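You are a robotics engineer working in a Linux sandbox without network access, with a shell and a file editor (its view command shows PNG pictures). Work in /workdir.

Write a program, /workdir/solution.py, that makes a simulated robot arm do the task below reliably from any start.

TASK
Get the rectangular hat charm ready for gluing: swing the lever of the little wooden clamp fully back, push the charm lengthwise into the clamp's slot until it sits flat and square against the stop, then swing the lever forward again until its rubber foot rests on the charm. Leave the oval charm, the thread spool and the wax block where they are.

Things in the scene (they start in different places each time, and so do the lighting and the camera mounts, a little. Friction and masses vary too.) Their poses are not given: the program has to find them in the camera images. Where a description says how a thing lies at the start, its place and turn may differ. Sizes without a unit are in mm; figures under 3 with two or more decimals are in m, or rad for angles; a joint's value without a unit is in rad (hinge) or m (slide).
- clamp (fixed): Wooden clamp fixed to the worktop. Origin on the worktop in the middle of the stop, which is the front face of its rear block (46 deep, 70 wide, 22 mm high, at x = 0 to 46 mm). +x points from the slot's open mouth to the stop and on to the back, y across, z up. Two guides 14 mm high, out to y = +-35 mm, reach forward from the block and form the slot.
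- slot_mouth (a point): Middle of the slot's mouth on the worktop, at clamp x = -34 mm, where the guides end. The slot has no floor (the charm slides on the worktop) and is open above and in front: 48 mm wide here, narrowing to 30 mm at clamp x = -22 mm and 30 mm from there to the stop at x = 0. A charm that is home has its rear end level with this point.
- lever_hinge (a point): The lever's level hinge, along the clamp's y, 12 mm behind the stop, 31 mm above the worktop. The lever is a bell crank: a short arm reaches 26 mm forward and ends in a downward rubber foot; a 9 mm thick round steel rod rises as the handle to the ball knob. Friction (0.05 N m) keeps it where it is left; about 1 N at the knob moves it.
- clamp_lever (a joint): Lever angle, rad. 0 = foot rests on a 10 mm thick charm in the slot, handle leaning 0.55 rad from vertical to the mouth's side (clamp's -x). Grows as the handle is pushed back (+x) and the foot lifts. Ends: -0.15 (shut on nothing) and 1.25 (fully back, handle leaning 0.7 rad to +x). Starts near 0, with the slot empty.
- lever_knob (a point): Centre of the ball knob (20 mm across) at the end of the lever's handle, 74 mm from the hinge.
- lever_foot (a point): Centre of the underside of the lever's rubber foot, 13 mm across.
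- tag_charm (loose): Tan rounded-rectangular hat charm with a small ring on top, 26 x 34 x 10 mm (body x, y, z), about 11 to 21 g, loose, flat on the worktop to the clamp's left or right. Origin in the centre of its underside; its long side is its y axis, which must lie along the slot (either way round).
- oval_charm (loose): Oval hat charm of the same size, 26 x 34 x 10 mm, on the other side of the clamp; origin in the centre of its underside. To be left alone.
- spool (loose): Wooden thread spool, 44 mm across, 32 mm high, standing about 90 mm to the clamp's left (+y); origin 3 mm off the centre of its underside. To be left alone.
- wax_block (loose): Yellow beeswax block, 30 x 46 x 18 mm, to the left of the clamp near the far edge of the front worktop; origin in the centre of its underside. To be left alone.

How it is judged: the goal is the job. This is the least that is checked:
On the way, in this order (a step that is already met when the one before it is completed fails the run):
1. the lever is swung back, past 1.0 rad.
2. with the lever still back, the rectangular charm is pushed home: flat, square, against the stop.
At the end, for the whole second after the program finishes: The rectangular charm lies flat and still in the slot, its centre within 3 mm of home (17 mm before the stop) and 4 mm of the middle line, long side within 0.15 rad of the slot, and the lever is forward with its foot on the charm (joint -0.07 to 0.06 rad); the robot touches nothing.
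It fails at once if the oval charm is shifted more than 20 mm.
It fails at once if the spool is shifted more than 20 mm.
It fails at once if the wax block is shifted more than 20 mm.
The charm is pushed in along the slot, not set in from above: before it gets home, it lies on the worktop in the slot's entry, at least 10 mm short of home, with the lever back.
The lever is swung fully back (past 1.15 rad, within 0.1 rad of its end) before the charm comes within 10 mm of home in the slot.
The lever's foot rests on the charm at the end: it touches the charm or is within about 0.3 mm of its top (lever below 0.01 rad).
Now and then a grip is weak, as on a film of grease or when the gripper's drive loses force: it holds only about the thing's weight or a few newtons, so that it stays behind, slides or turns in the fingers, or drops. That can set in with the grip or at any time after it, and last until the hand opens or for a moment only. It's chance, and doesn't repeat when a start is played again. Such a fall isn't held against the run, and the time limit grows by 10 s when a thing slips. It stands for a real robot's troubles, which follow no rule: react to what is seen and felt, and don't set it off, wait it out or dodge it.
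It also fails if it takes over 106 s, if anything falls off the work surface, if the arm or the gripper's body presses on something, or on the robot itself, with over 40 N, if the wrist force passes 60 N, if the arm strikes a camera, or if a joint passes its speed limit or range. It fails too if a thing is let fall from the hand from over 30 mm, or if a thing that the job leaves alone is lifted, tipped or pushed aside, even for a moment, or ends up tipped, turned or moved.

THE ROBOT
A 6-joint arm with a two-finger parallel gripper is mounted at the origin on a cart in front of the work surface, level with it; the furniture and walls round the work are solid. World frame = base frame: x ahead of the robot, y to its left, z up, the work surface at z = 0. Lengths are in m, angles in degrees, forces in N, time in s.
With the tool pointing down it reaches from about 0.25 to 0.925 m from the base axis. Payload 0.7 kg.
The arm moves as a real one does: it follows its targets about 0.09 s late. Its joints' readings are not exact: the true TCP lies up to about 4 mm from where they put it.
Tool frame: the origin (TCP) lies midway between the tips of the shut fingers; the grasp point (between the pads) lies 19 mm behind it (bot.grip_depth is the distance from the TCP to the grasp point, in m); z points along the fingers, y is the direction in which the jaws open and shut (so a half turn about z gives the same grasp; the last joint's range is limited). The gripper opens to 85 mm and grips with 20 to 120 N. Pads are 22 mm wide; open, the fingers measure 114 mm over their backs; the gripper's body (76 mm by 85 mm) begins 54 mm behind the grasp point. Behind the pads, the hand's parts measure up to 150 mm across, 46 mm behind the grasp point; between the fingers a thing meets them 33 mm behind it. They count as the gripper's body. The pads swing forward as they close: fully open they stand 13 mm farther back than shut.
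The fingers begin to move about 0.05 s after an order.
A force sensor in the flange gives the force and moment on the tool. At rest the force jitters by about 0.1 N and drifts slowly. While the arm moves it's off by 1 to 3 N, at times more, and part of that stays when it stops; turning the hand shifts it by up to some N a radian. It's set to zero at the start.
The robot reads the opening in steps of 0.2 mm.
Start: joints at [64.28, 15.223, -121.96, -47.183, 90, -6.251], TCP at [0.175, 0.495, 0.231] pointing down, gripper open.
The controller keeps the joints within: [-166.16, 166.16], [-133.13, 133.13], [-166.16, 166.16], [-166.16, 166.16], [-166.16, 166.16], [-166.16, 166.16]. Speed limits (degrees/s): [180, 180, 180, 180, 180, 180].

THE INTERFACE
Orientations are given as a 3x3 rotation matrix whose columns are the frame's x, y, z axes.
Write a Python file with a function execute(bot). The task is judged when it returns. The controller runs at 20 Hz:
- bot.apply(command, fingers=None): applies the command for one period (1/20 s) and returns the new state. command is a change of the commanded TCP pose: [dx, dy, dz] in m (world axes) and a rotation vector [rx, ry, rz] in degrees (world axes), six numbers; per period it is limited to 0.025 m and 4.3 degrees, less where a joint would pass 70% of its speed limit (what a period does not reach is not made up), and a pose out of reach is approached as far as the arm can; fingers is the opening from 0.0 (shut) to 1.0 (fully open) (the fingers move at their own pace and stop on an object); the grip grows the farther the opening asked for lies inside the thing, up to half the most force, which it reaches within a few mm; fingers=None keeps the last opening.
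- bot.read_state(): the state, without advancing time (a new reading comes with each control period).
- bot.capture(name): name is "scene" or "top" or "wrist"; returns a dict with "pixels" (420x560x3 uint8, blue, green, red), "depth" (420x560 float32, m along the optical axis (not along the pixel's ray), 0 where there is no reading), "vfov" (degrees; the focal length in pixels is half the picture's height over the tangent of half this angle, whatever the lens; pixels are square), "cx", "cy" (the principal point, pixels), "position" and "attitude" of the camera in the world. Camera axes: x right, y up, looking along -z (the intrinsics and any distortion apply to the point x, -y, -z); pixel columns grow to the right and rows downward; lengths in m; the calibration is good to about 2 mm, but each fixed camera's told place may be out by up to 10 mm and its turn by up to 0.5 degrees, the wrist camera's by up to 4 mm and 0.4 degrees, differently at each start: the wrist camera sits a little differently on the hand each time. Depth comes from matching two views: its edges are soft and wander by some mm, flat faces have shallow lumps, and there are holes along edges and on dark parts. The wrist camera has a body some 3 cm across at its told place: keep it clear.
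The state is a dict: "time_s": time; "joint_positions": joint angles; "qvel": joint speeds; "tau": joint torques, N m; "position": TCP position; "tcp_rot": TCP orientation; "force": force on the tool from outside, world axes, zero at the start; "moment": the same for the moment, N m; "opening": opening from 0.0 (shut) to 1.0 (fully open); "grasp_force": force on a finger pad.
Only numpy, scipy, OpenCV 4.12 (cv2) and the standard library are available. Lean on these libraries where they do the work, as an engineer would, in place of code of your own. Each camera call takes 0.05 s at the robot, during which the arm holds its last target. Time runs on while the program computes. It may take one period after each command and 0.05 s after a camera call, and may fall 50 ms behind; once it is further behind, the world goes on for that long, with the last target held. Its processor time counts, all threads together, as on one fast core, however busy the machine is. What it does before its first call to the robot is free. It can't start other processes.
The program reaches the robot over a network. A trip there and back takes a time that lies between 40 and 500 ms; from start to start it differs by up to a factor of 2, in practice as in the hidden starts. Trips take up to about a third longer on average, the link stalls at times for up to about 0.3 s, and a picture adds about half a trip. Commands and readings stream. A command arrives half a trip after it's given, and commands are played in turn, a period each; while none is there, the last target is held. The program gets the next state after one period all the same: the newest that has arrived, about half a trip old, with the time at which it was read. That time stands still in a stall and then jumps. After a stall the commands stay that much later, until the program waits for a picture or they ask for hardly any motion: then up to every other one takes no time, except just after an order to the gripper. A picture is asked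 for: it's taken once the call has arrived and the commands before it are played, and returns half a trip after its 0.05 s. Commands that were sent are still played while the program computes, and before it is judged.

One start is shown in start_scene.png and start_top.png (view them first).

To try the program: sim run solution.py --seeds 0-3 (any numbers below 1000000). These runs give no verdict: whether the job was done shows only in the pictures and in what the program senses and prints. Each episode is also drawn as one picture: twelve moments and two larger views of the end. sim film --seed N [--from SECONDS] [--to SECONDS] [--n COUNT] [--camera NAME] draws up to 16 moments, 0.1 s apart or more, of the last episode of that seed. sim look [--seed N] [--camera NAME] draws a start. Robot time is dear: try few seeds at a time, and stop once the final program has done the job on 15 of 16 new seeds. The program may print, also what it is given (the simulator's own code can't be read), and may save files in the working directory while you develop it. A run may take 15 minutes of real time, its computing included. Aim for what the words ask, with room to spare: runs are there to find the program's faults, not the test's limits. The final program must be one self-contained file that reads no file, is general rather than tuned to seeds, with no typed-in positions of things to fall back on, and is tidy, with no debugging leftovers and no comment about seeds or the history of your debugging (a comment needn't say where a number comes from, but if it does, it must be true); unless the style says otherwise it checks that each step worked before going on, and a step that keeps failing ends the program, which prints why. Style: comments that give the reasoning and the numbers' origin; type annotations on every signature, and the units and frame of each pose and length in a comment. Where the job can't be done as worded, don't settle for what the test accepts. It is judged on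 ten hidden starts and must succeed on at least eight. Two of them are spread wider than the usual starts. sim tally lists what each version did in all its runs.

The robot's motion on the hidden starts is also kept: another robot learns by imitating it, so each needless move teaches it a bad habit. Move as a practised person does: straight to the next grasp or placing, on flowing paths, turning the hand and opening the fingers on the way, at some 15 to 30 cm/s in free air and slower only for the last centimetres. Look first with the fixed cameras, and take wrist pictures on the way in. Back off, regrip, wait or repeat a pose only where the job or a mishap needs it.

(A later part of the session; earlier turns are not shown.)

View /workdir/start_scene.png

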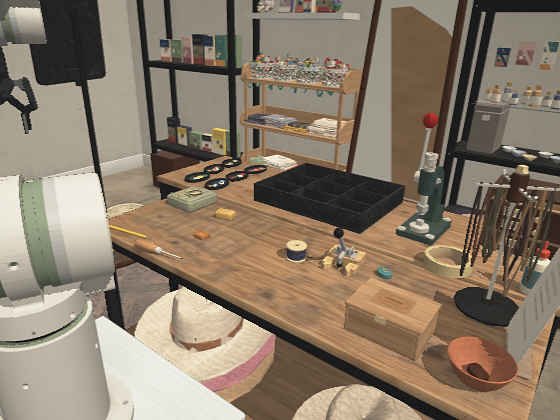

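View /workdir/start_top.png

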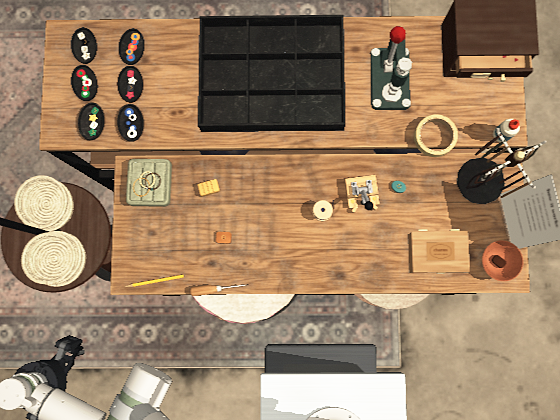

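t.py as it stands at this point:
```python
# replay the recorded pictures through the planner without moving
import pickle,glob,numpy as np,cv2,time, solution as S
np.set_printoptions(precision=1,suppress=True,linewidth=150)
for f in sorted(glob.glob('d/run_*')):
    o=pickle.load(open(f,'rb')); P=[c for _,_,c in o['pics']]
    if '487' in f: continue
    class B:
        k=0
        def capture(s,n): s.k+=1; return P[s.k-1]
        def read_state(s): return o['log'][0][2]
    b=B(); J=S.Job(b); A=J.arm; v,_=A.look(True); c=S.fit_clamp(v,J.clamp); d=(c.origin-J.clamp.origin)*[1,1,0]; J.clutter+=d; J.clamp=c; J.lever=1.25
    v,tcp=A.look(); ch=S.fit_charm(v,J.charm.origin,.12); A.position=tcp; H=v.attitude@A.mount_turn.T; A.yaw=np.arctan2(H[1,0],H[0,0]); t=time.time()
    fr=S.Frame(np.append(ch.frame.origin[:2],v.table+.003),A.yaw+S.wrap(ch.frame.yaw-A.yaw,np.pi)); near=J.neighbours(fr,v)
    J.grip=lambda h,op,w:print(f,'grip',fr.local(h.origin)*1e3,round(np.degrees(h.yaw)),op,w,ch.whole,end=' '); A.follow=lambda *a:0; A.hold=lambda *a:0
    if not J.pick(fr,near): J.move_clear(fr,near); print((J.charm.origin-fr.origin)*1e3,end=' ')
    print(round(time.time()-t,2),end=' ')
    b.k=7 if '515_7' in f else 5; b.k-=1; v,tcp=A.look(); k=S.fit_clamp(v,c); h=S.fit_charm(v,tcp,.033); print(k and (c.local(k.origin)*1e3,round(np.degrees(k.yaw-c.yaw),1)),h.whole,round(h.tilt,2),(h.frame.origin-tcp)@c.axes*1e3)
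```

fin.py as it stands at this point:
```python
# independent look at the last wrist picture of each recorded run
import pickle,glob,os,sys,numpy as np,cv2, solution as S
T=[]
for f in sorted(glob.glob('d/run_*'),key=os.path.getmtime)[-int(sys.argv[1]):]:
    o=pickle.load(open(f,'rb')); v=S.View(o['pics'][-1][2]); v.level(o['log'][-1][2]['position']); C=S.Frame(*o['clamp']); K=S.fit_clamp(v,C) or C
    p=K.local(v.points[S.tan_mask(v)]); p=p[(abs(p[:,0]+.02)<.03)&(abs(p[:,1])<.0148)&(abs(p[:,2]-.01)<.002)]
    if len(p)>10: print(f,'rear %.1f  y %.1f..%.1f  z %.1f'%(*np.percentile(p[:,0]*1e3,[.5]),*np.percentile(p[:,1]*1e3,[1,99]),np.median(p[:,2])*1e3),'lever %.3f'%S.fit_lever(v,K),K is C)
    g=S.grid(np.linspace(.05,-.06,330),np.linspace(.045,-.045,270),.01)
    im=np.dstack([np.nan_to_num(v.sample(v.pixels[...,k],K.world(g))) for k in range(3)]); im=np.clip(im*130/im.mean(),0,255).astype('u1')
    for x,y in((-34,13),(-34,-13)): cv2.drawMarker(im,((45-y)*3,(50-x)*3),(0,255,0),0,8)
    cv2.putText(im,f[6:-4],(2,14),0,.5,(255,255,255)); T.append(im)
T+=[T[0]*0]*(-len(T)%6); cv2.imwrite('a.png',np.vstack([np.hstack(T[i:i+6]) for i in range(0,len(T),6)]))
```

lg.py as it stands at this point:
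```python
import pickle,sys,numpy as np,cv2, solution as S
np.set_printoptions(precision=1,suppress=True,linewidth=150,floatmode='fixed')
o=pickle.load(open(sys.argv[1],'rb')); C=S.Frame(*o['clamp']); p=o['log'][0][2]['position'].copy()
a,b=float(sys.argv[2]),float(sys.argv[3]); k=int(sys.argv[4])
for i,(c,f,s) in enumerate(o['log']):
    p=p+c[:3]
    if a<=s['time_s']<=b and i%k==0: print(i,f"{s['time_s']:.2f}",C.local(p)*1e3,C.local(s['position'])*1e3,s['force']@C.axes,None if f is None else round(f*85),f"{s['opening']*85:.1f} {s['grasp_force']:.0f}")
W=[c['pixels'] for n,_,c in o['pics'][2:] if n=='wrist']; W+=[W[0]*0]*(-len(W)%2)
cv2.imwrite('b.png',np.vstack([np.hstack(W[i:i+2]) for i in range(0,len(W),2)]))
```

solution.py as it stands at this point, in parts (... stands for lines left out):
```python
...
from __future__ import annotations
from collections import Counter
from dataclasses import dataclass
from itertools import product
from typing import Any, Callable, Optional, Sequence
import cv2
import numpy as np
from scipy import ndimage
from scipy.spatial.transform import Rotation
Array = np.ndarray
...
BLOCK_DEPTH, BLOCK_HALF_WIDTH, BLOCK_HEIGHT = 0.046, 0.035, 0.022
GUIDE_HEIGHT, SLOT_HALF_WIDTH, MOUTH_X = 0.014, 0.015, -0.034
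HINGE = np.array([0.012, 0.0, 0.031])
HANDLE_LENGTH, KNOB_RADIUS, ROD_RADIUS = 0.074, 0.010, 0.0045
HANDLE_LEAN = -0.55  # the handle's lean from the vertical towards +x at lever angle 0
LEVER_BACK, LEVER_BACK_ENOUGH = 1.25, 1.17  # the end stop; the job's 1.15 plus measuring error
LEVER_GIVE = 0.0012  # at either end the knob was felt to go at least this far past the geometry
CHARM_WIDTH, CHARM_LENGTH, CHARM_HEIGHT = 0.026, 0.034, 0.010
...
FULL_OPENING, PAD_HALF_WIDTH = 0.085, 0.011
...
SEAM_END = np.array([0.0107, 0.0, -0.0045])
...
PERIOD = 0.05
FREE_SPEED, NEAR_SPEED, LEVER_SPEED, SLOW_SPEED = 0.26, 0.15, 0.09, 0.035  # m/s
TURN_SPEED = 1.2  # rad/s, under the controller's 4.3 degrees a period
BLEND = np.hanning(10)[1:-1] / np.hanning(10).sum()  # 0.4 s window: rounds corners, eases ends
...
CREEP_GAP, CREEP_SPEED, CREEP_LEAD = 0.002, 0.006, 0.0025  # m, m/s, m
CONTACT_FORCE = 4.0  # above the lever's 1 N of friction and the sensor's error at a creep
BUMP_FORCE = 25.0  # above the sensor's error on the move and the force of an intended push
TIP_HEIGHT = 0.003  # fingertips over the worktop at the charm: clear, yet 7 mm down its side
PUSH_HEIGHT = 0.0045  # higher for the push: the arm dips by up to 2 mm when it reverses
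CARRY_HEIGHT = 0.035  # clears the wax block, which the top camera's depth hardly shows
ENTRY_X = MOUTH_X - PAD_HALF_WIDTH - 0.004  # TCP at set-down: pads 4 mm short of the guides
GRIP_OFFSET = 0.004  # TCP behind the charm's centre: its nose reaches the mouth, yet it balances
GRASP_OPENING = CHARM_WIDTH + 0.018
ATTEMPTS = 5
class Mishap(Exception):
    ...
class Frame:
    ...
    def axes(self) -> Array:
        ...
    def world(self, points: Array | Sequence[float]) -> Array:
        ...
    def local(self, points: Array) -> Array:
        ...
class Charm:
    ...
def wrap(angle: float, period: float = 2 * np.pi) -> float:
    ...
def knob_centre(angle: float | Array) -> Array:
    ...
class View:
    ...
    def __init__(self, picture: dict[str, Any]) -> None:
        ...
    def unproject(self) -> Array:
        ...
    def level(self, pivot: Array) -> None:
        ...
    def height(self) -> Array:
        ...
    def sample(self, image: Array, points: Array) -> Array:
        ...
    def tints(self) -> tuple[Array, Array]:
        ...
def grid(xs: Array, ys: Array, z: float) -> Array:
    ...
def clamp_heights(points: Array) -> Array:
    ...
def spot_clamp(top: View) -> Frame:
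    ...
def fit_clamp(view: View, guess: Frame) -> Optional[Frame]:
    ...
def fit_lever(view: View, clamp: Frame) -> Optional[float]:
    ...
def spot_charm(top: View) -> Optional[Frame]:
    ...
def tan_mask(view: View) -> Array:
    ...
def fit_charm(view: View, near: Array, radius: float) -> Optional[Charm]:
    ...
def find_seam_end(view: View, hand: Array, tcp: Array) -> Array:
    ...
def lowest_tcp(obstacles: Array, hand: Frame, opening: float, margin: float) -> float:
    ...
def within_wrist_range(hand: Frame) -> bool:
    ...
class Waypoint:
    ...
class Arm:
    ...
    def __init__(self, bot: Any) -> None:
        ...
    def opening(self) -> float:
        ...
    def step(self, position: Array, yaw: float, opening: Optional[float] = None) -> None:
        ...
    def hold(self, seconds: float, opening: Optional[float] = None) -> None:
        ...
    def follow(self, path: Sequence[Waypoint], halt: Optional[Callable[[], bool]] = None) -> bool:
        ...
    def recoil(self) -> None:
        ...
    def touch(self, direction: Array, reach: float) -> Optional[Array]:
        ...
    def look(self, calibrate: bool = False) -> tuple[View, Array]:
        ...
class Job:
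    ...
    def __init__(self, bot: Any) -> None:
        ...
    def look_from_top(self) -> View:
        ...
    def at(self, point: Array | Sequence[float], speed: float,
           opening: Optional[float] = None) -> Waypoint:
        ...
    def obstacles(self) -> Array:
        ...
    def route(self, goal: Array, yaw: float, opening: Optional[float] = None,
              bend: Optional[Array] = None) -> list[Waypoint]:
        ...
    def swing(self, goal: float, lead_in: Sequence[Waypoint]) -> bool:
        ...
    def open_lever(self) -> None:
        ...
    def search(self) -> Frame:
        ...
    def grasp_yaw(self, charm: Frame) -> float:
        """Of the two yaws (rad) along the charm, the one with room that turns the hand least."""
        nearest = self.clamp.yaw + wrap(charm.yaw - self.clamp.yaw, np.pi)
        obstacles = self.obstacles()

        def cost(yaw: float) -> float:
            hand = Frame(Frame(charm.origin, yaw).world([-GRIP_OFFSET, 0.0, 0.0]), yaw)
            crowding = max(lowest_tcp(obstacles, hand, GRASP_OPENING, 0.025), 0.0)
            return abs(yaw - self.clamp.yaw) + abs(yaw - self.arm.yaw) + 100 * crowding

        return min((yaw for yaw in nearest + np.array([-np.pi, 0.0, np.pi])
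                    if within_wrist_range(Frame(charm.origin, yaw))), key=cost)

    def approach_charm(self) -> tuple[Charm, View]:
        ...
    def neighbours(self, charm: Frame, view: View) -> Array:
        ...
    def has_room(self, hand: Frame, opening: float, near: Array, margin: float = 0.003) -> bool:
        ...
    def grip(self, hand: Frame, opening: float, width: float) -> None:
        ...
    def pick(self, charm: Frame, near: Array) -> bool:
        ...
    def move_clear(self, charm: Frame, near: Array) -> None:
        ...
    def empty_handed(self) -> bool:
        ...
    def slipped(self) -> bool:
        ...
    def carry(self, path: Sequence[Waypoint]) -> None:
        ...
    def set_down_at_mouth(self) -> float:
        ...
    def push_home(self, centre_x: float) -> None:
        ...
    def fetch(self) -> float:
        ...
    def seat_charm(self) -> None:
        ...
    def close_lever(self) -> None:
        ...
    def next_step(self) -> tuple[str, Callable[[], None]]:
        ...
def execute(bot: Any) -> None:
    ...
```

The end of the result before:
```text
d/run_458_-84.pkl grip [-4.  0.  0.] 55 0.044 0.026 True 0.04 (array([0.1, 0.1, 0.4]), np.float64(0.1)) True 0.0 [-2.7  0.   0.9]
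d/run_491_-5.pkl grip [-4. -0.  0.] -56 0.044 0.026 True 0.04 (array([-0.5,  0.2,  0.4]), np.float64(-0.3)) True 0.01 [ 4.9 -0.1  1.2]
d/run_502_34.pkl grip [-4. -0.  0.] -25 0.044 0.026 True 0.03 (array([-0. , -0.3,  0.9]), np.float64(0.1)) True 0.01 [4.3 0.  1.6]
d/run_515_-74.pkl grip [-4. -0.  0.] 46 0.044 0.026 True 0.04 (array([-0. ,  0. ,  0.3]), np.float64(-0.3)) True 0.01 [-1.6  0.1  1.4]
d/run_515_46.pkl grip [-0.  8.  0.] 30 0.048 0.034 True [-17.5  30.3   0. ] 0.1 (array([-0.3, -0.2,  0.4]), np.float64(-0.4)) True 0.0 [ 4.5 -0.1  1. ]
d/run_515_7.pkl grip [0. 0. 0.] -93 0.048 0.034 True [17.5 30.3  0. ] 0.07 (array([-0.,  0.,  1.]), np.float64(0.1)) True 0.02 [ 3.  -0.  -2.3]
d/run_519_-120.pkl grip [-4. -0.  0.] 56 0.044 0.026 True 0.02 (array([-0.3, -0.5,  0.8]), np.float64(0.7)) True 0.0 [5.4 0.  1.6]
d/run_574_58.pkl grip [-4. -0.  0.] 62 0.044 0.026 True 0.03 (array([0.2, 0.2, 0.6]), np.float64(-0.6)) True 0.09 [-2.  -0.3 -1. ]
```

```bash
cd /workdir; cat >> t.py <<'E'
    gf=np.array([l[2]['grasp_force'] for l in o['log']]); op=np.array([l[2]['opening']*85 for l in o['log']]); m=(op>20)&(op<27); print('   weak ticks',int((gf[m]<20).sum()),'of',int(m.sum()))
    if '515_46' in f or '519' in f:
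        hand=S.Frame(fr.world([-.004,0,0]),fr.yaw); im=np.zeros((600,1200,3),'u1')
        for k,pts in enumerate((near,J.obstacles())):
            p=hand.local(pts); p=p[np.argsort(p[:,2])]
            for q in p:
                col=cv2.applyColorMap(np.uint8([[min(q[2]/.3*255,255)]]),cv2.COLORMAP_TURBO)[0,0].tolist()
                if abs(q[:2]).max()<.15: cv2.circle(im,(int(300+600*k-q[1]*2000),int(300-q[0]*2000)),2,col,-1)
            for mx,l,w in((0,11,36),(0,20,70),(0,38,43),(50,50,28)): cv2.rectangle(im,(300+600*k-2*w,300-2*(mx+l)),(300+600*k+2*w,300-2*(mx-l)),(255,255,255))
        cv2.imwrite('a.png' if '46' in f else 'b.png',np.hstack([im,cv2.resize(P[3]['pixels'],(800,600))]))
E
python3 t.py | grep -A1 run | cut -c1-30 | paste - -; python3 -c "
import cv2,numpy as np; cv2.imwrite('a.png',np.vstack([cv2.imread('a.png'),cv2.imread('b.png')]))"
```

View /workdir/a.png

```text
d/run_458_-84.pkl grip [-4.  0	   weak ticks 4 of 72
d/run_491_-5.pkl grip [-4. -0.	   weak ticks 3 of 63
d/run_502_34.pkl grip [-4. -0.	   weak ticks 2 of 53
d/run_515_-74.pkl grip [-4. -0	   weak ticks 35 of 70
d/run_515_46.pkl grip [-0.  8.	   weak ticks 3 of 77
d/run_515_7.pkl grip [0. 0. 0.	   weak ticks 4 of 61
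d/run_519_-120.pkl grip [-4. -	   weak ticks 3 of 57
d/run_574_58.pkl grip [-4. -0.	   weak ticks 6 of 52
```

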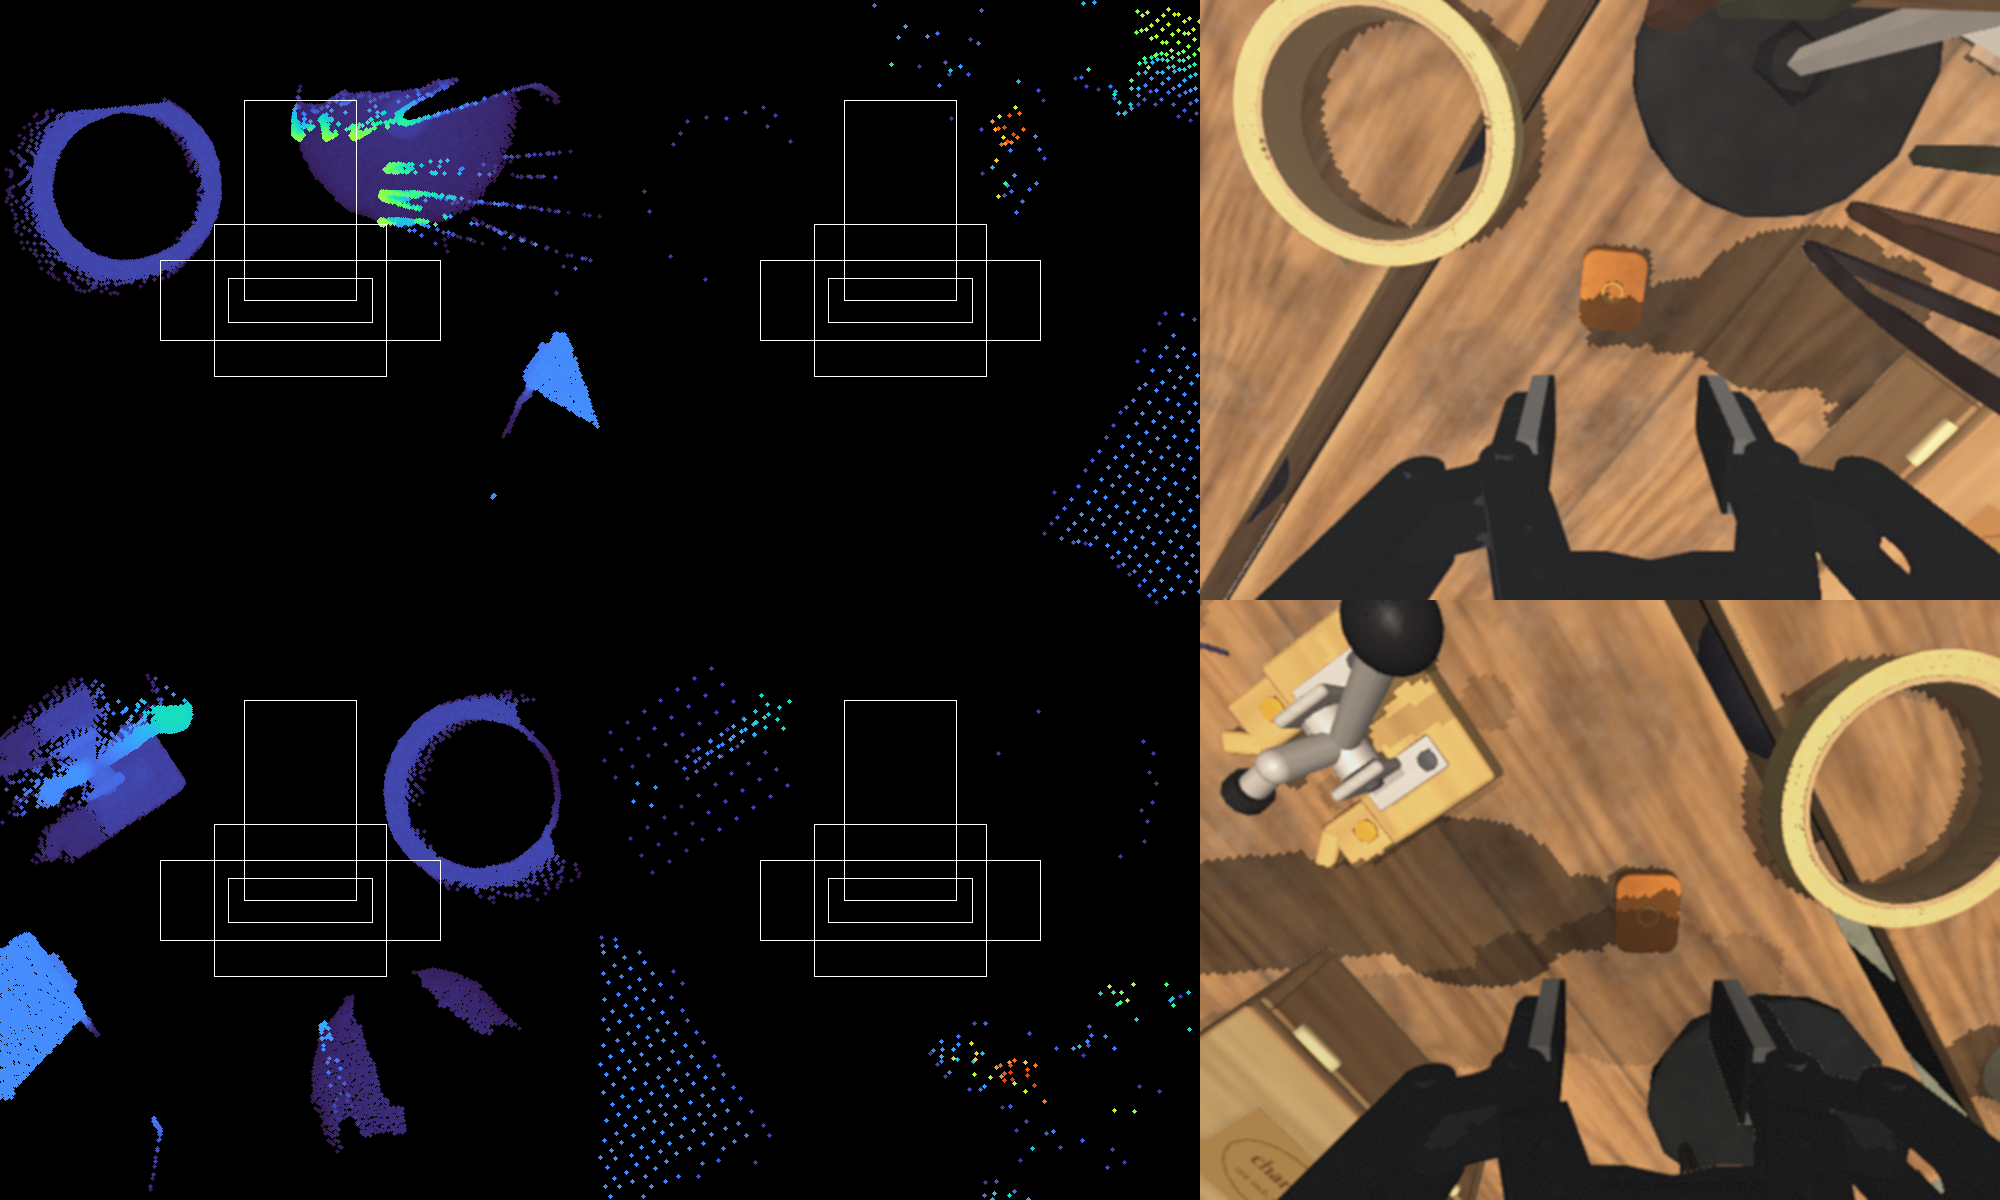

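```bash
cd /workdir; cat > ed.py <<'E'
s=open('solution.py').read()
def R(a,b):
    global s
    assert s.count(a)==1,(s.count(a),a); s=s.replace(a,b)
R('''            crowding = max(lowest_tcp(obstacles, hand, GRASP_OPENING, 0.025), 0.0)
''','''            crowding = max(lowest_tcp(obstacles, hand, GRASP_OPENING, 0.015), 0.0)
            # Thin things that hang from tall ones escape the top camera: keep 10 cm from those.
            camera = hand.world(self.arm.mount * [1, -1, -1])
            crowding += 0.1 - np.linalg.norm(tall - camera[:2], axis=1).min(initial=0.1)
''')
R('''        obstacles = self.obstacles()

        def cost(yaw: float) -> float:
''','''        obstacles = self.obstacles()
        tall = obstacles[obstacles[:, 2] > 0.125, :2]  # as high as the wrist camera at the grasp

        def cost(yaw: float) -> float:
            """The turning (rad) to the yaw and back, plus 1 rad for each cm of crowding."""
''')
open('solution.py','w').write(s)
E
python3 ed.py; cat solution.py devtail.py > dev.py; sim run dev.py --seeds 128,102
for m in lift mid near down; do cat dev.py > dev_$m.py; cat >> dev_$m.py <<E
_H={'n':0,'t':0}
def HOOK(s,c,f,j):
    if j.holding and _H['n']==0:
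        _H['t']+=1; p=j.clamp.local(j.arm.position); d=np.hypot(p[0]+.057,p[1])
        if {'lift':_H['t']>2,'mid':_H['t']>16,'near':d<.03,'down':d<.012 and p[2]<.03}['$m']: _H['n']=1
    if 0<_H['n']<5:
        _H['n']+=1; return .4 if _H['n']<5 else .014/.085
    return f
E
done
sim run dev_lift.py --seeds 125 & sim run dev_mid.py --seeds 110 & wait;  sim run dev_near.py --seeds 106 & sim run dev_down.py --seeds 120 & wait; python3 fin.py 6
```

View /workdir/a.png

```text
seed 128: ran (32.95 s, 0.28 s of it while the program computed)
  peaks (forces smoothed over 0.04 s; joint_speed as a share of its limit): {'wrist_N': 15.33, 'joint_speed': 0.37}
  printed:
      0.8 spot_clamp [514.   0.   0.] 0.0
      0.8 spot_charm [ 425.2 -130.1    5. ] 173.2
      3.8 find_seam_end [13.5  2.5 -3. ]
      3.8 fit_clamp [514.4   7.2  -0.6] -4.6
      3.8 fit_lever 0.048
      6.5 touch 0.18 mm past expected steps 16
      8.2 fit_charm [ 429.4 -123.3    5.3] 174.6 tilt 0.01 low -0.2 whole True table 0.3
     15.0 fit_charm [447.8 -92.5   5.3] 177.0 tilt 0.00 low -0.0 whole True table 0.2
    While seating the charm: the charm slipped out of the fingers.
     18.3 fit_charm [447.6 -91.9   5.2] 175.6 tilt 0.01 low -0.1 whole True table 0.2
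     21.1 fit_clamp [514.5   7.1   0.4] -4.1
     21.1 fit_lever 1.244
     21.1 fit_charm [462.    9.2  40.2] 178.0 tilt 0.01 low 34.7 whole True table 0.4
     24.9 touch 0.10 mm past expected steps 18
     28.7 touch -0.08 mm past expected steps 18
     29.9 fit_lever -0.016
    Done: the charm is against the stop and the foot rests on it.
      peak along -11.3;  peak along -11.8;  peak along -7.4;/workdir/d/run_515_7.pkl
seed 102: stopped at 10.25 s: the arm or the gripper's body pressed on something with over 40 N (gripper body on card_spinner_c11) (10.25 s, 0.17 s of it while the program computed)
  peaks (forces smoothed over 0.04 s; joint_speed as a share of its limit): {'wrist_N': 44.43, 'joint_speed': 0.34}
  printed:
      0.9 spot_clamp [516.  44.   0.] -10.0
      0.9 spot_charm [ 577.6 -237.2    5. ] 125.3
      3.8 find_seam_end [12.1 -0.5  0. ]
      3.8 fit_clamp [515.   46.    0.5] -8.6
      3.8 fit_lever -0.116
      7.1 touch 0.63 mm past expected steps 23
      9.2 fit_charm [ 582.1 -238.3    5.3] 120.3 tilt 0.01 low -0.3 whole True table 0.4
      peak along -11.6;/workdir/d/run_515_46.pkl
seed 102 drawn, picture: /workdir/pics/film_19_102.png
seed 128 drawn, picture: /workdir/pics/film_19_128.png
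2 run
seed 125: ran (26.47 s, 0.12 s of it while the program computed)
  peaks (forces smoothed over 0.04 s; joint_speed as a share of its limit): {'wrist_N': 13.33, 'joint_speed': 0.48}
  printed:
      0.7 spot_clamp [506. 136.   0.] -15.0
      0.7 spot_charm [513.6 306.4   5. ] 100.2
      3.1 find_seam_end [11.2  1.8 -5. ]
      3.1 fit_clamp [513.2 141.2  -1. ] -14.5
      3.1 fit_lever -0.12
      6.0 touch 0.55 mm past expected steps 17
      7.9 fit_charm [524.  311.    3.9] -81.3 tilt 0.01 low -0.2 whole True table -1.0
    While seating the charm: the charm slipped out of the fingers.
     11.1 fit_charm [525.3 311.1   3.8] -80.6 tilt 0.00 low -0.2 whole True table -1.0
     14.4 fit_clamp [513.3 140.7  -0.5] -14.3
     14.4 fit_lever 1.248
     14.4 fit_charm [466.1 155.2  44.3] 168.1 tilt 0.00 low 39.7 whole True table -0.5
     18.3 touch 0.52 mm past expected steps 18
     22.1 touch -0.39 mm past expected steps 19
     23.5 fit_lever -0.008
    Done: the charm is against the stop and the foot rests on it.
      peak along -11.8;  peak along -11.1;  peak along -7.8;/workdir/d/run_513_141.pkl
seed 110: ran (28.85 s, 0.22 s of it while the program computed)
  peaks (forces smoothed over 0.04 s; joint_speed as a share of its limit): {'wrist_N': 26.11, 'joint_speed': 0.43}
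  printed:
      0.6 spot_clamp [606. 148.   0.] 0.0
      0.6 spot_charm [447.1 299.4   5. ] 177.0
      3.5 find_seam_end [ 9.3  0.3 -6.7]
      3.5 fit_clamp [614.  148.6   0.2] -0.1
      3.5 fit_lever 0.024
      6.5 touch 1.23 mm past expected steps 20
      8.5 fit_charm [461.  299.5   5. ] 175.4 tilt 0.01 low -0.3 whole True table 0.2
     11.6 fit_clamp [614.3 148.1   0. ] 1.1
     11.6 fit_lever 1.252
     11.6 fit_charm None
    While seating the charm: the charm slipped out of the fingers.
     12.7 fit_charm [530.  196.2   5. ] 154.2 tilt 0.03 low -0.6 whole True table 0.1
     13.8 fit_charm [527.4 194.9   5. ] 175.5 tilt 0.01 low -0.4 whole True table 0.1
     16.5 fit_clamp [614.1 148.2  -0. ] 0.9
     16.5 fit_lever 1.252
     16.5 fit_charm [561.2 147.9  41. ] -176.9 tilt 0.00 low 35.9 whole True table -0.0
     20.9 touch 1.22 mm past expected steps 28
     24.5 touch -0.94 mm past expected steps 14
     25.7 fit_lever 0.0
    Done: the charm is against the stop and the foot rests on it.
      peak along -11.6;  peak along -8.4;  peak along -7.9;/workdir/d/run_614_148.pkl
seed 125 drawn, picture: /workdir/pics/film_20_125.png
1 run
seed 110 drawn, picture: /workdir/pics/film_21_110.png
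1 run
seed 120: stopped at 15.37 s: the force at the wrist passed 60 N (15.37 s, 0.12 s of it while the program computed)
  peaks (forces smoothed over 0.04 s; joint_speed as a share of its limit): {'wrist_N': 62.23, 'joint_speed': 0.26}
  printed:
      1.0 spot_clamp [ 438. -104.    0.] 10.0
      1.0 spot_charm [462.7 284.8   5. ] 63.3
      4.4 find_seam_end [11.5 -1.7 -3.2]
      4.4 fit_clamp [443.6 -97.1  -0.7] 7.3
      4.4 fit_lever -0.108
      7.5 touch 0.35 mm past expected steps 20
     10.1 fit_charm [470.  292.5   4.2] -110.0 tilt 0.01 low -0.2 whole True table -0.7
     14.3 fit_clamp [443.9 -97.1   0.1] 7.2
     14.3 fit_lever 1.248
     14.3 fit_charm [ 391.2 -100.7   43.5] -172.5 tilt 0.00 low 38.3 whole True table 0.1
      peak along -10.8;/workdir/d/run_444_-97.pkl
seed 120 drawn, picture: /workdir/pics/film_23_120.png
1 run
seed 106: ran (34.16 s, 0.12 s of it while the program computed)
  peaks (forces smoothed over 0.04 s; joint_speed as a share of its limit): {'wrist_N': 15.35, 'joint_speed': 0.37}
  printed:
      0.7 spot_clamp [474. -54.   0.] 5.0
      0.7 spot_charm [516.  227.3   5. ] -174.0
      3.9 find_seam_end [11.4  0.8 -5.2]
      3.9 fit_clamp [480.4 -38.4  -0.3] -1.1
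      3.9 fit_lever -0.092
      7.0 touch 0.65 mm past expected steps 18
      9.0 fit_charm [524.  241.9   4.6] -178.3 tilt 0.01 low -0.1 whole True table -0.3
    While seating the charm: the charm slipped out of the fingers.
     12.2 fit_charm [524.2 242.8   4.7] -179.5 tilt 0.01 low -0.1 whole True table -0.2
     15.7 fit_clamp [480.5 -38.6   0.4] -0.9
     15.7 fit_lever 1.252
     15.7 fit_charm None
    While seating the charm: the charm slipped out of the fingers.
     16.7 fit_charm [431.7 -24.9   5.3] -175.6 tilt 0.00 low -0.1 whole True table 0.3
    While seating the charm: the charm slipped out of the fingers.
     19.9 fit_charm [431.  -24.3   5.3] -175.2 tilt 0.00 low -0.1 whole True table 0.3
     22.3 fit_clamp [480.5 -38.4   0.4] -1.3
     22.3 fit_lever 1.248
     22.3 fit_charm [430.4 -34.4  41.7] -178.6 tilt 0.00 low 36.3 whole True table 0.4
     26.2 touch 0.50 mm past expected steps 18
     29.9 touch -0.35 mm past expected steps 17
     31.1 fit_lever -0.012
    Done: the charm is against the stop and the foot rests on it.
      peak along -12.6;  peak along -11.1;  peak along -7.8;/workdir/d/run_481_-38.pkl
seed 106 drawn, picture: /workdir/pics/film_22_106.png
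1 run
d/run_515_7.pkl rear -33.9  y 0.3..12.1  z 9.8 lever 0.004 False
d/run_513_141.pkl rear -33.2  y -11.0..12.1  z 9.9 lever -0.008 False
d/run_614_148.pkl rear -33.1  y -8.6..13.9  z 9.9 lever -0.008 False
d/run_481_-38.pkl rear -33.9  y -10.9..11.5  z 10.0 lever -0.004 False
/workdir/fin.py:9: RuntimeWarning: invalid value encountered in divide
  im=np.dstack([np.nan_to_num(v.sample(v.pixels[...,k],K.world(g))) for k in range(3)]); im=np.clip(im*130/im.mean(),0,255).astype('u1')
/workdir/fin.py:9: RuntimeWarning: invalid value encountered in cast
  im=np.dstack([np.nan_to_num(v.sample(v.pixels[...,k],K.world(g))) for k in range(3)]); im=np.clip(im*130/im.mean(),0,255).astype('u1')
```

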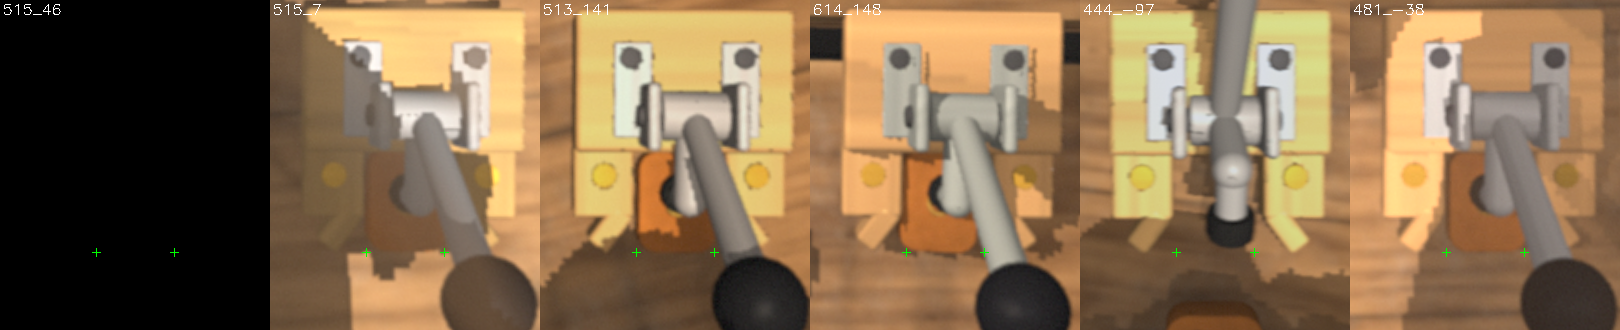

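```bash
cd /workdir; python3 lg.py d/run_481_-38.pkl 9.9 11.3 1 | cut -c1-120; echo; python3 lg.py d/run_481_-38.pkl 17.7 19 1 | cut -c1-120; echo;  python3 lg.py d/run_515_7.pkl 16 17.3 1 | cut -c1-120; echo; python3 lg.py d/run_614_148.pkl 9.8 11.6 2 | cut -c1-120
```

View /workdir/pics/film_19_102.png

```text
166 9.91 [ 32.9 281.1   2.5] [ 31.8 282.4   8.9] [ 4.0 -1.6  0.7] 44 43.9 0
167 9.97 [ 32.9 281.1   2.3] [ 32.1 282.0   6.5] [ 4.0 -1.8  0.8] 44 43.9 0
168 10.02 [ 32.9 281.1   2.3] [ 32.4 281.8   5.0] [ 3.9 -1.9  0.6] 44 43.9 0
169 10.07 [ 32.9 281.1   2.3] [ 32.7 281.7   3.9] [ 3.9 -1.4  0.5] 14 43.9 0
170 10.12 [ 32.9 281.1   2.3] [ 32.8 281.6   3.4] [ 4.1 -2.1  0.7] 14 43.9 0
171 10.16 [ 32.9 281.1   2.3] [ 32.9 281.5   3.1] [ 4.1 -1.8  0.9] 14 43.9 0
172 10.22 [ 32.9 281.1   2.3] [ 33.0 281.5   2.9] [ 4.1 -1.7  0.9] 14 43.9 0
173 10.27 [ 32.9 281.1   2.3] [ 33.1 281.5   3.0] [ 3.5 -1.7  0.9] 14 41.6 0
174 10.32 [ 32.9 281.1   2.3] [ 33.1 281.4   3.0] [ 3.7 -2.1  0.8] 14 34.5 0
175 10.36 [ 32.9 281.1   2.3] [ 33.1 281.4   3.0] [ 3.7 -2.1  0.9] 14 28.2 0
176 10.38 [ 32.9 281.1   2.3] [ 33.2 281.4   3.1] [-2.7 -4.5 16.1] 14 24.7 29
177 10.47 [ 32.9 281.1   2.5] [ 33.6 281.6   3.3] [ 3.1 -1.9  2.9] None 23.7 59
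178 10.52 [ 32.9 281.1   3.4] [ 33.6 281.6   3.3] [ 3.4 -2.2  2.9] None 23.7 59
179 10.57 [ 32.9 281.1   5.5] [ 33.6 281.6   3.3] [ 3.4 -2.1  2.7] None 23.7 59
180 10.60 [ 32.9 281.1   9.3] [ 33.6 281.6   3.3] [ 3.2 -2.0  2.8] None 23.7 59
181 10.66 [ 32.8 280.9  14.5] [ 33.6 281.6   3.3] [ 3.6 -1.9  1.1] None 25.4 16
182 10.72 [ 32.1 279.9  20.6] [ 33.6 281.6   3.3] [ 3.9 -1.9  0.9] None 25.8 2
183 10.77 [ 30.5 277.4  26.4] [ 33.6 281.6   3.3] [ 3.8 -1.9  1.0] None 25.8 1
184 10.82 [ 27.4 272.7  31.1] [ 33.2 281.4   3.1] [ 3.6 -2.7 -0.5] None 25.8 1
185 10.87 [ 22.8 265.7  34.5] [ 32.6 281.2   4.2] [ 3.9 -4.1 -0.4] None 25.8 1
186 10.92 [ 17.1 256.5  36.8] [ 32.8 281.3   8.1] [ 2.6 -3.0 -1.1] None 25.8 1
187 10.97 [ 10.7 246.1  38.3] [ 33.7 281.2  14.5] [ 3.4 -2.2 -0.4] None 23.5 0
188 11.03 [  4.3 235.0  39.5] [ 33.5 279.7  22.9] [ 3.3 -1.5  1.0] None 15.0 0
189 11.07 [ -0.9 226.1  40.5] [ 31.5 276.3  29.3] [ 3.8 -1.1  1.4] None 14.1 0
190 11.12 [ -4.8 219.5  41.3] [ 27.9 271.5  33.0] [ 2.7 -0.0  1.8] None 14.1 0
191 11.15 [ -7.4 215.1  41.7] [ 24.5 266.5  35.2] [4.1 0.5 1.3] None 14.1 0
192 11.22 [ -8.7 212.8  42.0] [ 16.9 254.4  38.5] [ 4.5 -1.4  1.7] None 14.1 0
193 11.27 [ -8.5 213.1  42.1] [ 10.6 243.9  39.8] [ 5.0 -0.2  0.9] None 14.1 0

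302 17.72 [-53.2  12.0   2.9] [-54.7  11.0   6.8] [ 3.7 -2.2 -0.2] 44 43.9 0
303 17.73 [-53.2  12.0   2.9] [-54.6  11.0   6.5] [ 4.0 -1.8  0.3] 44 43.9 0
304 17.82 [-53.2  12.0   2.9] [-54.0  11.5   4.4] [ 3.3 -1.1  1.2] 14 43.9 0
305 17.86 [-53.2  12.0   2.9] [-53.8  11.7   3.9] [ 3.1 -1.6  0.8] 14 43.9 0
306 17.91 [-53.2  12.0   2.9] [-53.6  11.9   3.6] [ 2.9 -2.2  0.5] 14 43.9 0
307 17.97 [-53.2  12.0   2.9] [-53.4  12.1   3.6] [ 2.7 -1.4  0.9] 14 43.9 0
308 18.02 [-53.2  12.0   2.9] [-53.2  12.2   3.6] [ 2.7 -1.3  0.9] 14 41.6 0
309 18.05 [-53.2  12.0   2.9] [-53.1  12.2   3.7] [ 2.7 -1.5  1.2] 14 36.9 0
310 18.11 [-53.2  12.0   2.9] [-53.1  12.3   3.7] [ 2.8 -1.3  0.9] 14 28.2 0
311 18.17 [-53.2  12.0   2.9] [-52.8  12.3   4.0] [-2.9 -1.1  8.3] 14 23.7 58
312 18.22 [-53.2  12.0   3.1] [-52.7  12.3   4.0] [-2.2 -1.1  8.2] None 23.7 59
313 18.25 [-53.2  12.0   4.0] [-52.7  12.3   4.0] [-2.0 -1.4  8.3] None 23.7 59
314 18.30 [-53.2  12.0   6.1] [-52.7  12.3   4.0] [-2.3 -1.1  7.7] None 23.7 59
315 18.36 [-53.2  12.0   9.9] [-52.7  12.3   4.0] [ 1.9 -1.3  0.4] None 23.7 59
316 18.40 [-53.2  11.9  15.2] [-52.7  12.3   4.0] [ 2.1 -1.4  0.0] None 25.1 19
317 18.45 [-53.4  11.1  21.4] [-52.7  12.3   4.0] [ 2.4 -1.1  0.1] None 25.8 3
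318 18.52 [-53.9   9.5  27.5] [-52.7  12.3   3.9] [ 3.2 -1.7  0.6] None 25.8 2
319 18.55 [-54.7   7.0  32.7] [-53.2  12.4   3.8] [ 2.7 -1.2 -0.1] None 25.8 2
320 18.61 [-55.5   4.3  36.3] [-53.8  12.4   5.3] [ 2.9 -3.4 -1.1] None 25.8 2
321 18.67 [-56.2   1.9  38.5] [-53.1  12.3  10.2] [ 3.2 -1.8 -1.0] None 25.8 1
322 18.69 [-56.7   0.3  39.6] [-52.6  12.3  13.0] [ 1.6 -1.5 -1.1] None 25.6 0
323 18.77 [-57.0  -0.5  39.9] [-51.2  11.9  22.8] [4.1 1.9 0.6] None 15.0 0
324 18.81 [-57.1  -1.1  40.2] [-51.1  11.1  28.1] [ 4.0 -0.6  0.6] None 14.1 0
325 18.85 [-57.3  -1.5  40.4] [-51.3   9.5  32.7] [ 1.9 -0.3  1.9] None 14.1 0
326 18.88 [-57.4  -1.8  40.6] [-51.5   8.3  34.9] [ 2.7 -2.0  1.2] None 14.1 0
327 18.96 [-57.4  -2.0  40.6] [-53.2   4.2  39.3] [ 2.3 -1.9  0.6] None 14.1 0

280 16.04 [ -63.4 -104.2    2.9] [ -64.5 -105.4    5.0] [ 2.1 -1.2  0.2] 14 43.9 0
281 16.08 [ -63.4 -104.2    2.9] [ -64.2 -105.1    4.3] [ 2.6 -2.2  0.2] 14 43.9 0
282 16.14 [ -63.4 -104.2    2.9] [ -64.0 -104.8    3.7] [ 1.9 -1.4  0.4] 14 43.9 0
283 16.18 [ -63.4 -104.2    2.9] [ -63.8 -104.6    3.6] [ 2.0 -2.0 -0.0] 14 43.9 0
284 16.21 [ -63.4 -104.2    2.9] [ -63.7 -104.5    3.5] [ 1.7 -2.0  0.1] 14 43.9 0
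285 16.29 [ -63.4 -104.2    2.9] [ -63.5 -104.2    3.6] [ 1.9 -1.7 -0.4] 14 35.7 0
286 16.34 [ -63.4 -104.2    2.9] [ -63.4 -104.1    3.6] [ 2.0 -1.8 -0.3] 14 28.2 0
287 16.39 [ -63.4 -104.2    2.9] [ -63.2 -104.2    3.9] [-8.8  0.4 20.3] 14 23.7 58
288 16.44 [ -63.4 -104.2    3.0] [ -63.1 -104.2    3.9] [-4.0 -1.7 12.3] None 23.7 58
289 16.49 [ -63.4 -104.2    3.9] [ -63.1 -104.2    3.9] [-3.5 -1.3 11.8] None 23.7 58
290 16.53 [ -63.4 -104.2    6.1] [ -63.1 -104.2    3.9] [-3.9 -1.5 11.7] None 23.7 58
291 16.58 [ -63.4 -104.2    9.8] [ -62.9 -104.2    3.9] [ 2.3 -2.1  0.5] None 23.5 60
292 16.63 [ -63.4 -104.0   15.0] [ -62.9 -104.2    3.9] [ 2.5 -2.3  0.3] None 24.7 29
293 16.68 [ -63.4 -102.7   21.0] [ -62.9 -104.2    3.9] [ 2.3 -2.3  0.1] None 25.6 6
294 16.73 [-63.2 -99.5  26.6] [ -62.9 -104.2    3.9] [ 2.3 -2.5  0.0] None 25.8 2
295 16.78 [-62.8 -93.7  31.0] [ -63.4 -104.1    3.7] [ 2.1 -2.4 -0.1] None 25.8 1
296 16.84 [-62.3 -85.1  33.8] [ -64.0 -103.9    5.2] [ 1.2 -2.1 -1.8] None 25.8 0
297 16.88 [-61.6 -74.2  35.5] [ -63.7 -103.9    8.4] [ 1.3 -1.3 -1.2] None 25.8 0
298 16.93 [-60.9 -61.8  36.4] [ -62.9 -103.8   12.9] [ 2.2 -2.0 -0.5] None 25.4 0
299 16.98 [-60.1 -48.9  37.0] [ -61.4 -102.4   20.3] [ 0.4 -2.3  0.4] None 20.4 0
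300 17.03 [-59.4 -36.2  37.5] [-60.2 -99.1  26.4] [ 2.2 -4.2  1.0] None 14.3 0
301 17.08 [-58.8 -26.0  37.9] [-59.4 -93.1  31.2] [ 2.0 -4.0 -0.2] None 14.1 0
302 17.13 [-58.3 -18.4  38.3] [-58.6 -84.4  34.5] [ 2.5 -2.9  1.4] None 14.1 0
303 17.15 [-58.0 -13.3  38.5] [-58.4 -80.9  35.3] [ 1.9 -3.2  0.4] None 14.1 0
304 17.23 [-57.9 -10.7  38.6] [-57.4 -61.0  37.1] [ 3.2 -2.6  1.1] None 14.1 0
305 17.28 [-57.9 -11.1  38.7] [-57.6 -47.9  37.4] [ 2.2 -3.0 -0.9] None 14.1 0

164 9.81 [-154.8  154.1    3.2] [-154.7  154.3    3.8] [-6.0 -0.3  0.4] 14 31.9 0
166 9.90 [-154.8  154.1    3.4] [-154.4  154.5    4.1] [-10.2  -2.2   7.3] None 23.7 59
168 10.03 [-154.8  154.1    6.4] [-154.4  154.5    4.1] [-10.1  -1.7   8.1] None 23.7 59
170 10.12 [-154.6  153.9   15.3] [-154.4  154.5    4.1] [-10.3  -1.6   8.1] None 23.7 59
172 10.21 [-152.3  150.1   26.9] [-154.4  154.5    4.1] [-10.3  -1.8   8.0] None 23.7 59
174 10.32 [-144.5  138.0   33.9] [-154.7  154.3    4.3] [-5.8 -0.3 -0.6] None 23.5 59
176 10.42 [-131.9  118.4   36.2] [-154.8  154.1    9.9] [-5.6 -1.4 -1.2] None 23.5 59
178 10.51 [-118.0   96.5   36.9] [-152.1  152.7   21.9] [-7.2 -0.3 -0.6] None 23.5 59
180 10.61 [-104.0   74.7   37.7] [-145.2  144.4   33.4] [-7.5  2.1  0.9] None 23.5 59
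182 10.70 [-90.0  52.8  38.4] [-136.1  128.4   37.5] [-6.6  1.2 -1.0] 34 23.5 59
184 10.81 [-76.1  31.1  39.2] [-123.8  104.3   37.5] [-6.1 -1.4  0.5] 34 23.5 59
186 10.91 [-64.6  13.1  39.8] [-110.7   83.5   38.0] [-7.6 -0.8  0.7] None 23.5 59
188 11.01 [-58.5   3.6  40.1] [-96.7  61.7  39.0] [-6.1 -0.6 -0.7] None 28.4 0
190 11.12 [-57.2   1.5  40.2] [-80.0  36.4  40.9] [-6.5 -1.0 -1.1] None 33.4 0
```

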